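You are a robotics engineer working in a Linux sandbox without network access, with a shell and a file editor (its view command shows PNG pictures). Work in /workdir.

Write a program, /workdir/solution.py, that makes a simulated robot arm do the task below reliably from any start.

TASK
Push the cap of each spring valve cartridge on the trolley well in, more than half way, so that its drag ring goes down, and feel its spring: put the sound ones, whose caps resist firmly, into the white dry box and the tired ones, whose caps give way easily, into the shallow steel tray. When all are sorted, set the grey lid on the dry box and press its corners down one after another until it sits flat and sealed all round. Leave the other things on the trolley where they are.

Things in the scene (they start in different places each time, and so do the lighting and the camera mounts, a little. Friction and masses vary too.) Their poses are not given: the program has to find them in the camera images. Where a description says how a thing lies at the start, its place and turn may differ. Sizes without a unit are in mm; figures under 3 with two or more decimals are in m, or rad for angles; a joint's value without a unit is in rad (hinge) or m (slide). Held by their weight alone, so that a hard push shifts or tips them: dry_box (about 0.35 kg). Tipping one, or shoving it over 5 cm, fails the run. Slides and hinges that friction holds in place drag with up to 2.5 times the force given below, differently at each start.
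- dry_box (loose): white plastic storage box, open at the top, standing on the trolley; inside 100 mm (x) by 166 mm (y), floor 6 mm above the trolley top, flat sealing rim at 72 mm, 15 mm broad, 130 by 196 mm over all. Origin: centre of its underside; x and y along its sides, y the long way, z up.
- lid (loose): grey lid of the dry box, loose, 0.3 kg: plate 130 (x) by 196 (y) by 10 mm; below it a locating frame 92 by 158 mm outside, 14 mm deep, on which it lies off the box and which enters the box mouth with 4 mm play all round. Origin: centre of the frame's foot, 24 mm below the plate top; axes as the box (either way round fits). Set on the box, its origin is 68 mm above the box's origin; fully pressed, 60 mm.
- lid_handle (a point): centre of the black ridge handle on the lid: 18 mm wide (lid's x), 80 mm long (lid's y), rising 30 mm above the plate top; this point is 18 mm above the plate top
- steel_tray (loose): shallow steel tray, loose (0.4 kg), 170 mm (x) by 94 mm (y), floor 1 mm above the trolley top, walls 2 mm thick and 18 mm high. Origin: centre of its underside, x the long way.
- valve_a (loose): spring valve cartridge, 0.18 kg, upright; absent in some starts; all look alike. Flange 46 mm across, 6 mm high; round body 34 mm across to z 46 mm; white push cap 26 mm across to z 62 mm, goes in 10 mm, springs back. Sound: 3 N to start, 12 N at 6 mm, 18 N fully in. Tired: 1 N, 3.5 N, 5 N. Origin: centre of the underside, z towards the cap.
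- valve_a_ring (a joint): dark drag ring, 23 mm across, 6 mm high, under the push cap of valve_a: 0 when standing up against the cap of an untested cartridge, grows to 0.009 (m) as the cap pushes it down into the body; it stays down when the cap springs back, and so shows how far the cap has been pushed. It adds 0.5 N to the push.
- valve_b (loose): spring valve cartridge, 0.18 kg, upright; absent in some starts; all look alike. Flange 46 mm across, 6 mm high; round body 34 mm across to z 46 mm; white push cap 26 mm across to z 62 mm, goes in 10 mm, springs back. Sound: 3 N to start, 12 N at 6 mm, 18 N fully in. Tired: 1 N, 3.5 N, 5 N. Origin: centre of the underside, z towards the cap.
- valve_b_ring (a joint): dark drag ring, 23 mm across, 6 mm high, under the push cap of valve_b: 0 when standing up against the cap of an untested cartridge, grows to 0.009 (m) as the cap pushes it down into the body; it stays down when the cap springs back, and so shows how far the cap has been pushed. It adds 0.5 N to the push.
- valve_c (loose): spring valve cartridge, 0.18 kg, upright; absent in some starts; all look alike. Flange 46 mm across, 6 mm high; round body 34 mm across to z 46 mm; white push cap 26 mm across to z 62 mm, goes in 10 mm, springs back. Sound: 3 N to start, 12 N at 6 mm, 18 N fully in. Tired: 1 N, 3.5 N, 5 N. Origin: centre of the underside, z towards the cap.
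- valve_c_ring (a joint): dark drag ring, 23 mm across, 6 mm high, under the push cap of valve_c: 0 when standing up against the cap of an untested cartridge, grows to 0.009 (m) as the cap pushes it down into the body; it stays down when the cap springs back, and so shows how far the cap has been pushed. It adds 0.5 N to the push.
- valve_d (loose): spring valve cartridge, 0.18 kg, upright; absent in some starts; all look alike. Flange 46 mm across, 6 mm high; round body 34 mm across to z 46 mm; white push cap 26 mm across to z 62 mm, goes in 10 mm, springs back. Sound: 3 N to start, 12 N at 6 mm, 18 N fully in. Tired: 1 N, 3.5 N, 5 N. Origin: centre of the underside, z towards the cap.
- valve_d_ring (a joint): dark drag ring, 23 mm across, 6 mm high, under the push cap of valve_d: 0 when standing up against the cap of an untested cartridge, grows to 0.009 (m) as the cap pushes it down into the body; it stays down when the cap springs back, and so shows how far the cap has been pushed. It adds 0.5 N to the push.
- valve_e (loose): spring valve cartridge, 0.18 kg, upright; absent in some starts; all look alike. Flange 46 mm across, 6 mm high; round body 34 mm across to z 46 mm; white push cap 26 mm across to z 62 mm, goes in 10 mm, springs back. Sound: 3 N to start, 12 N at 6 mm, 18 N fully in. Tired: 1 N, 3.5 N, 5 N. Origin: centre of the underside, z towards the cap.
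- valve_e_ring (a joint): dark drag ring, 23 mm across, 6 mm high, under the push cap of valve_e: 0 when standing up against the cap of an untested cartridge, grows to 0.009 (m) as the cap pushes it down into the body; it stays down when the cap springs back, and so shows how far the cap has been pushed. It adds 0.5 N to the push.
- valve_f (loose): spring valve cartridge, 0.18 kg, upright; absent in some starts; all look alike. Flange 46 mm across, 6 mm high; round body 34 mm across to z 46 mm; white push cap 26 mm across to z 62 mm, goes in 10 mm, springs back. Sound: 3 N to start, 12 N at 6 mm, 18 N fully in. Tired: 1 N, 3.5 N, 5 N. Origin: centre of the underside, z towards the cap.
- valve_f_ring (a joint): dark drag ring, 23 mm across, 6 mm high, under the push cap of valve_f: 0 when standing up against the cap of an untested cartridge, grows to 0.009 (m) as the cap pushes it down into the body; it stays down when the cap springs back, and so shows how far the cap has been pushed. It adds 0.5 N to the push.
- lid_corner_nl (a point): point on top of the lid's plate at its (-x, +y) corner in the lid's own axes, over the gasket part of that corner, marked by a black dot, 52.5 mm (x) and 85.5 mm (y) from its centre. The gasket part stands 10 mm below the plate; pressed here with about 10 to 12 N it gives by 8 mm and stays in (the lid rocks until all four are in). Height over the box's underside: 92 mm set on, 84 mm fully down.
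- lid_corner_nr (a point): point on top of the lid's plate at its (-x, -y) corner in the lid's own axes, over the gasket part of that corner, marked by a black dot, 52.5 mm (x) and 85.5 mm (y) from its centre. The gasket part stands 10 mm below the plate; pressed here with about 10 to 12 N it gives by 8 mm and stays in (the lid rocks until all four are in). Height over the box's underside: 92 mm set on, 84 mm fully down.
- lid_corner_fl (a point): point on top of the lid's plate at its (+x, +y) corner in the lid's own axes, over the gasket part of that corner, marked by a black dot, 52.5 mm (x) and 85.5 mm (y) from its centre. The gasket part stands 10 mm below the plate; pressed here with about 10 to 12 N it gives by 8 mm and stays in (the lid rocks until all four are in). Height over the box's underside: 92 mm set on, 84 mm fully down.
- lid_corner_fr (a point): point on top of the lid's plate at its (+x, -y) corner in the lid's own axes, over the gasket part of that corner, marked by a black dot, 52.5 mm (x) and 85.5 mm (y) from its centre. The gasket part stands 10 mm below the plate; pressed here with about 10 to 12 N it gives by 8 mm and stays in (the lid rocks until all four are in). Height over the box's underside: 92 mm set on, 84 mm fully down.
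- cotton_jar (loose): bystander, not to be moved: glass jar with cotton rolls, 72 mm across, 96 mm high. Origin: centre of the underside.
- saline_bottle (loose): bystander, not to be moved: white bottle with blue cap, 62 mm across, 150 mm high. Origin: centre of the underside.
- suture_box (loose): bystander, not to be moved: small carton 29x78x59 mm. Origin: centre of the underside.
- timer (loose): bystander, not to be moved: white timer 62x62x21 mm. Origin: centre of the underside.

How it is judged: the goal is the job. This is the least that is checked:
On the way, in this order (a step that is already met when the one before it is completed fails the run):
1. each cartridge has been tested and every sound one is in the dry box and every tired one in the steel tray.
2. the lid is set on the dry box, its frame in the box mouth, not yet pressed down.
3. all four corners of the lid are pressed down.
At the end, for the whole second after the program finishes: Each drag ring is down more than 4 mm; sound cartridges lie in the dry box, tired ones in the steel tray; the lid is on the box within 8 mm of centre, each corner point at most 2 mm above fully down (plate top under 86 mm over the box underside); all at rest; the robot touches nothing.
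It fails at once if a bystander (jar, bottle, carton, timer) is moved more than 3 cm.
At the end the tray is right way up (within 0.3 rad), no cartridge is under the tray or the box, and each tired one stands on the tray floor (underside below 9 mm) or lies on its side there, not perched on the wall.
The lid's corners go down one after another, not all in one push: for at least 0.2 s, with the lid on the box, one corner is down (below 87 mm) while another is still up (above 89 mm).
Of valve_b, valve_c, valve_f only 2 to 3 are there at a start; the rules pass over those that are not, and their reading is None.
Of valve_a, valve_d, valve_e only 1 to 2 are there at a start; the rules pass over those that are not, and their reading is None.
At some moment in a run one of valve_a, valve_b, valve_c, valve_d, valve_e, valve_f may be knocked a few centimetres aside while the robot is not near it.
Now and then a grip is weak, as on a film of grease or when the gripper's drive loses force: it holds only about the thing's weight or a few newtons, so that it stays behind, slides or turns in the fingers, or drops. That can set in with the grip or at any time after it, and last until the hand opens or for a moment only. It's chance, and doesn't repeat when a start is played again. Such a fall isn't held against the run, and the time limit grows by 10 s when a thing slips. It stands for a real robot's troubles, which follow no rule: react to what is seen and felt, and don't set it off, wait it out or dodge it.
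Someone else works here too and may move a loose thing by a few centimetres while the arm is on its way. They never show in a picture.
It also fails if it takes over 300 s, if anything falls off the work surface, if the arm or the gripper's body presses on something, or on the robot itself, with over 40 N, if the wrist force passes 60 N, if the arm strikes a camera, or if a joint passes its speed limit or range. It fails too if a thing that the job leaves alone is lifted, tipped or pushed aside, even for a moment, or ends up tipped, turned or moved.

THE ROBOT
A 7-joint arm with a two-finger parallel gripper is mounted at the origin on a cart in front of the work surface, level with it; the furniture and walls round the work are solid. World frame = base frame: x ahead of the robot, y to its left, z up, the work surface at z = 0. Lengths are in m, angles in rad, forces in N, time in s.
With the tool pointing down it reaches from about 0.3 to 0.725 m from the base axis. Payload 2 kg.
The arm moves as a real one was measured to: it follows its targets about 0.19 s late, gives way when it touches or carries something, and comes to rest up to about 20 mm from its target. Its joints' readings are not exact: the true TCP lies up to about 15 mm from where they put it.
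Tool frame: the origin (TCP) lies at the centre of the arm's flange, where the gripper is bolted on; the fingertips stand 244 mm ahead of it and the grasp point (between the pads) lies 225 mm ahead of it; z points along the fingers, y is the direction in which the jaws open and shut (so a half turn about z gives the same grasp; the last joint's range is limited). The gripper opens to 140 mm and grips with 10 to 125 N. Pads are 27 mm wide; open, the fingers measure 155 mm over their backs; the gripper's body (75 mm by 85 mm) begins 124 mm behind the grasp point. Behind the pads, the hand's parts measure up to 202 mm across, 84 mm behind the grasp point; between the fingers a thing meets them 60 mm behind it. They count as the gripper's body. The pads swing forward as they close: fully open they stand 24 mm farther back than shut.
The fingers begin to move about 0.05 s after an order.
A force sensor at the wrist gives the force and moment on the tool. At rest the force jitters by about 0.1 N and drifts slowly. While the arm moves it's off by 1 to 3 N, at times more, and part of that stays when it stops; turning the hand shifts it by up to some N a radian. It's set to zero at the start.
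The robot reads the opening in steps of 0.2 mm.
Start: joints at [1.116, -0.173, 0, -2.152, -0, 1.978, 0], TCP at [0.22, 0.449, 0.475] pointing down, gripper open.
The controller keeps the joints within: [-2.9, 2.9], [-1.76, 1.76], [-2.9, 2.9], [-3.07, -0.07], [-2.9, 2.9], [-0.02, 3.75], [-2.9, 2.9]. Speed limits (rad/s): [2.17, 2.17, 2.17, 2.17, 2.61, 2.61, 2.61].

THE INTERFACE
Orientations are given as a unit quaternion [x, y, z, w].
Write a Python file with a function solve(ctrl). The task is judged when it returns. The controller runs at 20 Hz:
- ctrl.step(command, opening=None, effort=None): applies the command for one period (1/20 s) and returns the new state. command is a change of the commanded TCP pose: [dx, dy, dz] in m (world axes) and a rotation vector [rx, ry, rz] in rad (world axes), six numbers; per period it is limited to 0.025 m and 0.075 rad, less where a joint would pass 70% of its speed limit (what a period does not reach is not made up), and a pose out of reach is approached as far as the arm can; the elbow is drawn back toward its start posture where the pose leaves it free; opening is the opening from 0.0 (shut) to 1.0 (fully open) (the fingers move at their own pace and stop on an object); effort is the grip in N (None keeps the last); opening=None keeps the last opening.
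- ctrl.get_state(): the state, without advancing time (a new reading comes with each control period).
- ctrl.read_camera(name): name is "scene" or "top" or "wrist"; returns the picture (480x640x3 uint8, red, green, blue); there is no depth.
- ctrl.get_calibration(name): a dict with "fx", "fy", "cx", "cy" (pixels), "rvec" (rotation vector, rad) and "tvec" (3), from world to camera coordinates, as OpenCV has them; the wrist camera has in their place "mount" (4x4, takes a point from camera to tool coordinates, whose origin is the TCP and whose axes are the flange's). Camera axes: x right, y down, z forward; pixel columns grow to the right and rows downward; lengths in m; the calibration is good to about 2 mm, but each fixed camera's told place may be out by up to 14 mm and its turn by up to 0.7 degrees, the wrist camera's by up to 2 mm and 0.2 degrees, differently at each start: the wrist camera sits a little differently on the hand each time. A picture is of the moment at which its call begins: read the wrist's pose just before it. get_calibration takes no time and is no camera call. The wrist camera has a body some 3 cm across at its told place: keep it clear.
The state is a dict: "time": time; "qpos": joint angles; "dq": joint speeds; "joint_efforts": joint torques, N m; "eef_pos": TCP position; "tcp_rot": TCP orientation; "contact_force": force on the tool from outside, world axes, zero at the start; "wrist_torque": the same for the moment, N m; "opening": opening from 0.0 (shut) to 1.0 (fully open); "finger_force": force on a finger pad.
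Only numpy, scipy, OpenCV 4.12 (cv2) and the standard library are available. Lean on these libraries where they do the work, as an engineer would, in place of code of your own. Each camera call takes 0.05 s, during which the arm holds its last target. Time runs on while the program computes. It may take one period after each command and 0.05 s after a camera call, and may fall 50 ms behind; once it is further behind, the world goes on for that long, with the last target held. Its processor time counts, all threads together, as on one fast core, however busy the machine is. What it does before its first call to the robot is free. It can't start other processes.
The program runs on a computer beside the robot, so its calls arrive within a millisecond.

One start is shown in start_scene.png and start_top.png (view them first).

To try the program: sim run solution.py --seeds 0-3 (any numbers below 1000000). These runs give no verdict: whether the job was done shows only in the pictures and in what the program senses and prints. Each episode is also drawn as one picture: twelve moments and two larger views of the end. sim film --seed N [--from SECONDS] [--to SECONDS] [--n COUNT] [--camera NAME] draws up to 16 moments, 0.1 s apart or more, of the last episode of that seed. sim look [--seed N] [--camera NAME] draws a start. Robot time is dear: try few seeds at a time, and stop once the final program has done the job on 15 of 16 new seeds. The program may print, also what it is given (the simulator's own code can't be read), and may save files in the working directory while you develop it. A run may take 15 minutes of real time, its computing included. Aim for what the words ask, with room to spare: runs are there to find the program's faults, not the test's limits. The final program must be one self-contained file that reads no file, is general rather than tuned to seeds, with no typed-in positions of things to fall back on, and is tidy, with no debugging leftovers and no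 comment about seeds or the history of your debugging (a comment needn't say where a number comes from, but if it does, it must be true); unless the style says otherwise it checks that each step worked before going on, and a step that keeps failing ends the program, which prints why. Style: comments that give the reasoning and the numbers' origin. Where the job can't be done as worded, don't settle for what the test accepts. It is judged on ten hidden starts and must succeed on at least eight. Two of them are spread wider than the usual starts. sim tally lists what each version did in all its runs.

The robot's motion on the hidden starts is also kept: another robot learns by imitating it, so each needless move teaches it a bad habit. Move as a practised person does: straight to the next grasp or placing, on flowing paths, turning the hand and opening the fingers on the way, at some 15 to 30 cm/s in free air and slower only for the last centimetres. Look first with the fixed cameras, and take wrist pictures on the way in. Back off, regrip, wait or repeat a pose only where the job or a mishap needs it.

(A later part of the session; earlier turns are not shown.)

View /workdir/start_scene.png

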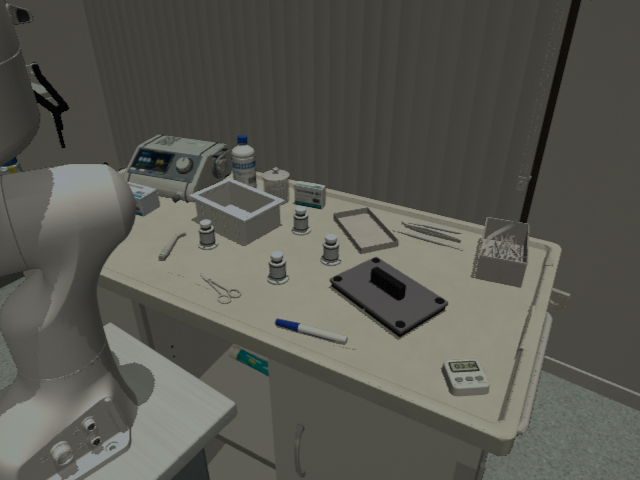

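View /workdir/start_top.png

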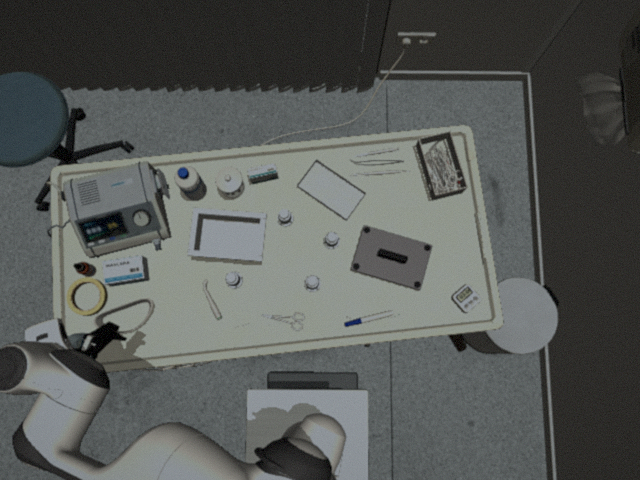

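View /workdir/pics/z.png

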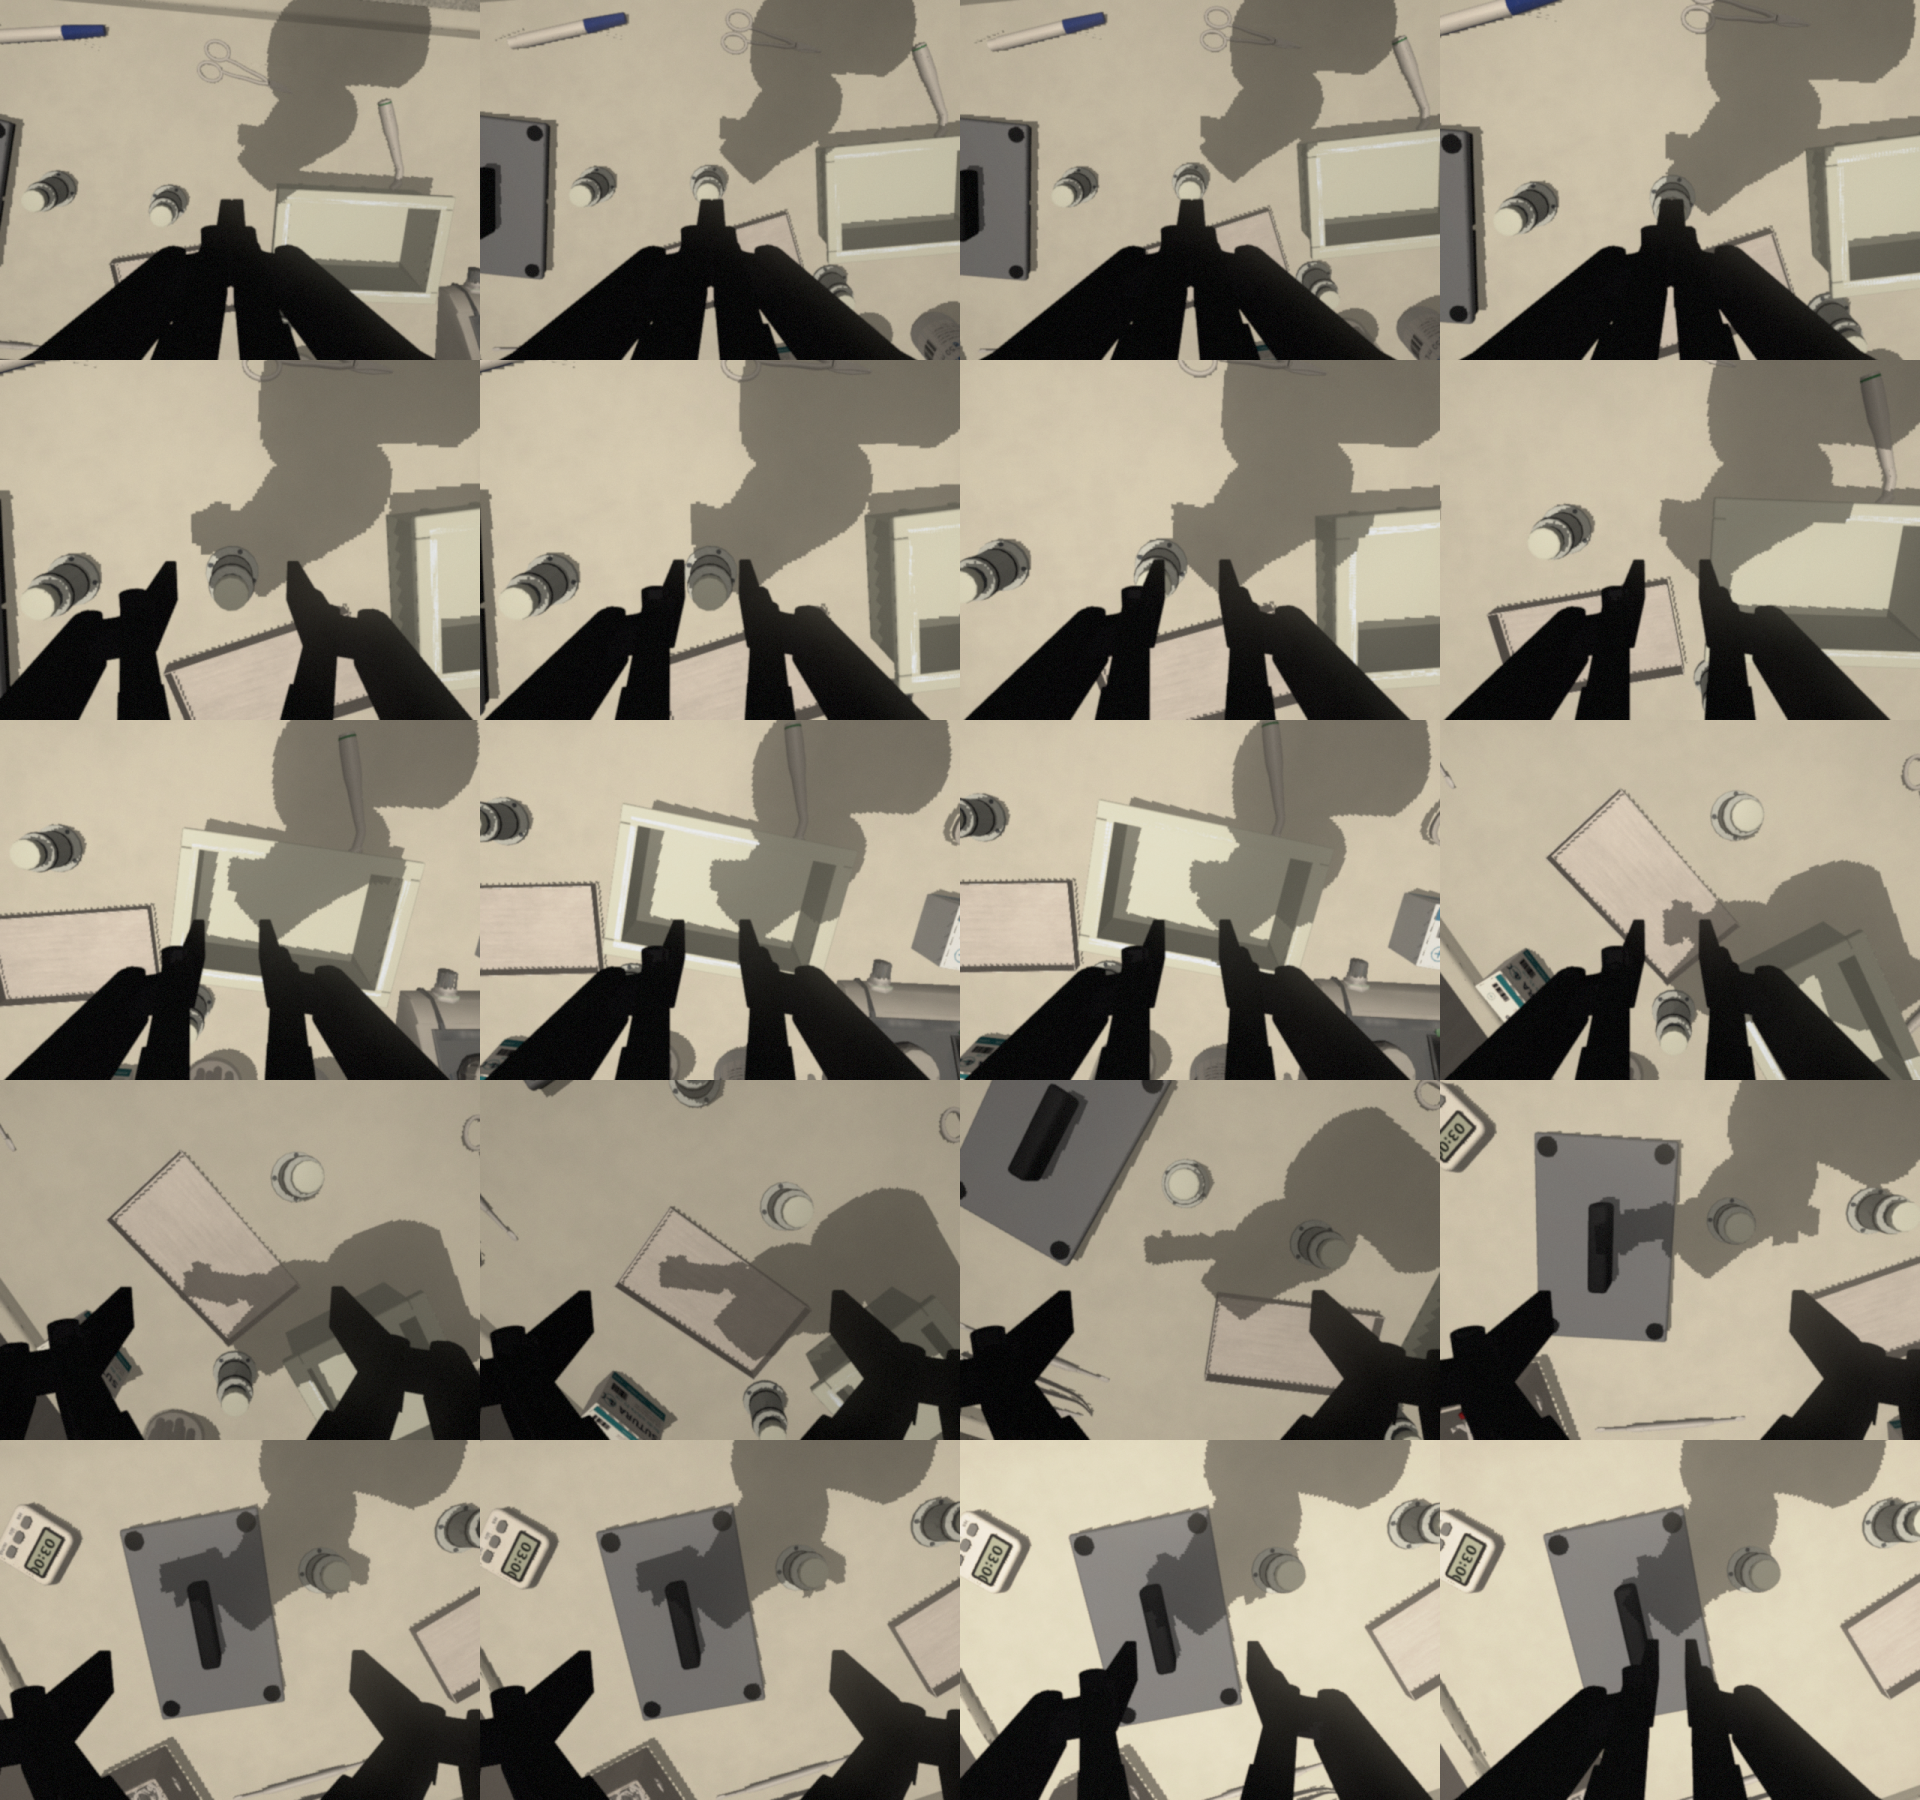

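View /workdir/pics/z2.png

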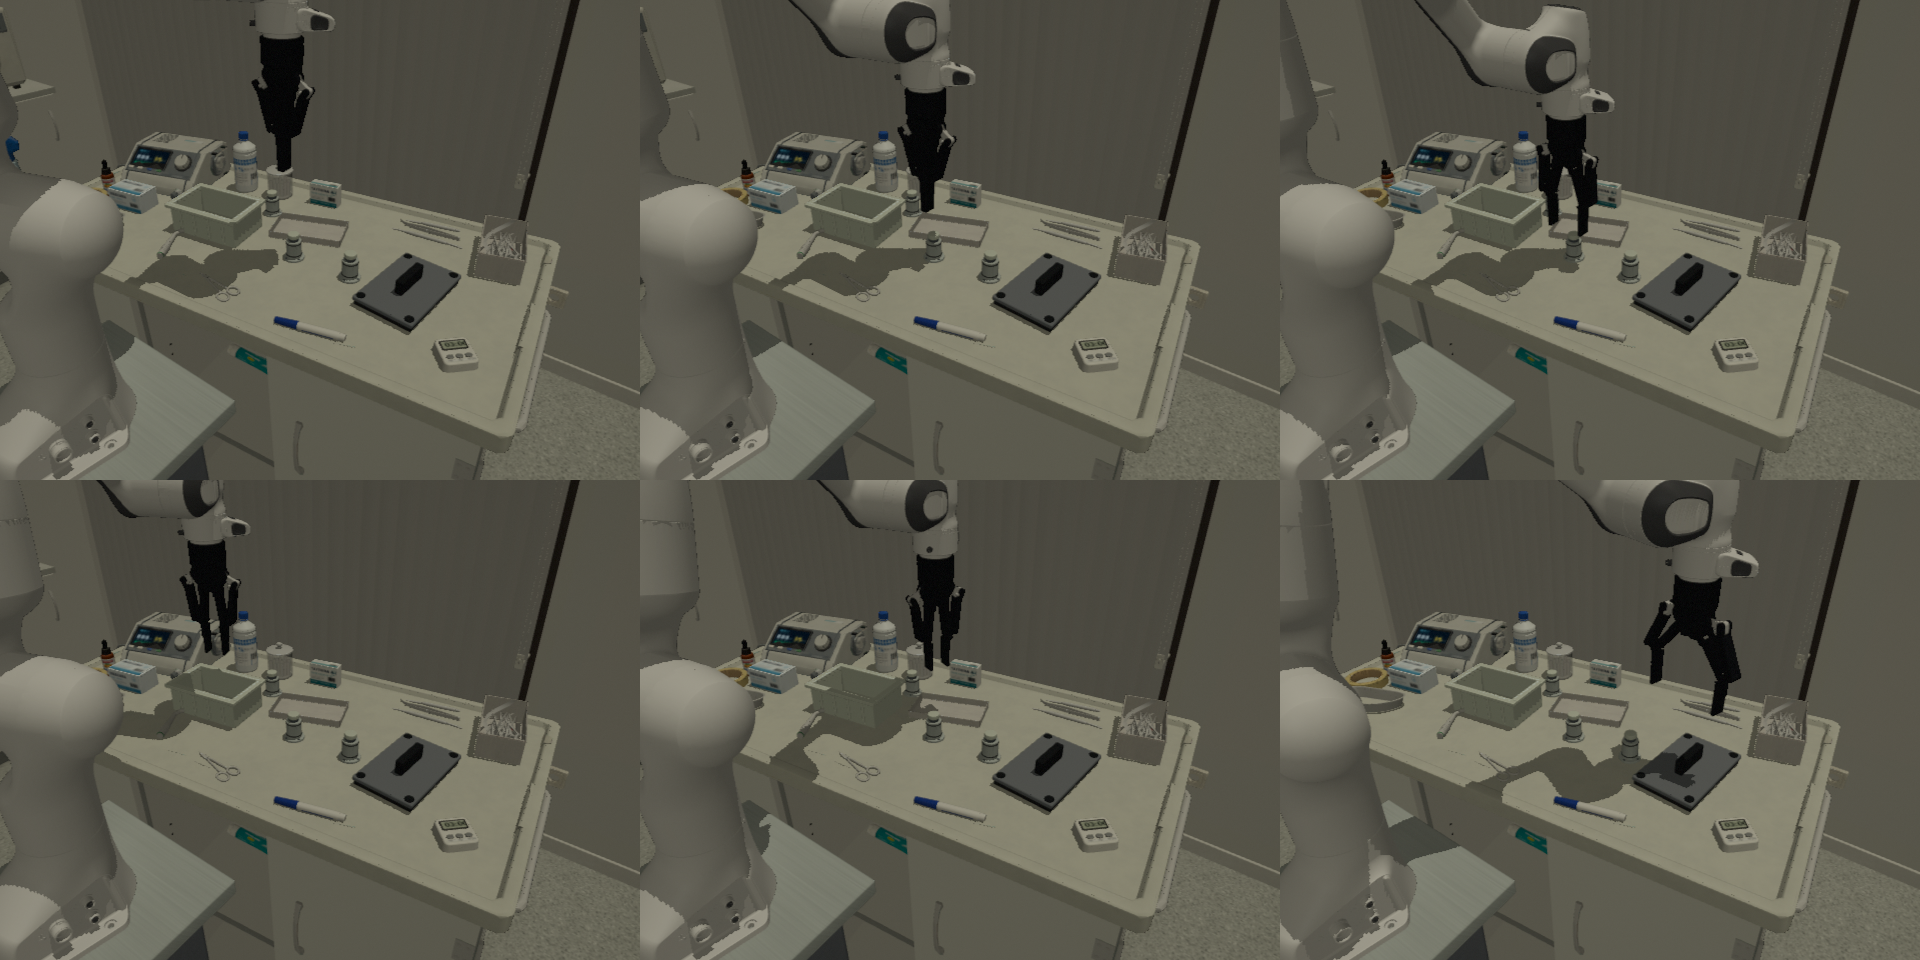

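```bash
cd /workdir; python3 - <<'E'
import pickle,cv2,numpy as np
d=pickle.load(open('data/ex1.pkl','rb'))
w=[p[2] for p in d['pics'] if p[0]=='wrist']
s=[p[2] for p in d['pics'] if p[0]=='scene']
f=lambda im,x,y,n:cv2.resize(im[y:y+n,x:x+n],(600,600),interpolation=cv2.INTER_CUBIC)
a=[f(w[7],0,220,160),f(w[7],230,220,160),f(w[13],140,20,260),f(w[11],150,100,360),f(w[19],130,60,330),np.clip(f(s[3],230,110,140)*2.5,0,255).astype('u1')]
cv2.imwrite('pics/z.png',np.vstack([np.hstack(a[:3]),np.hstack(a[3:])])[...,::-1])
E
```

View /workdir/pics/z.png

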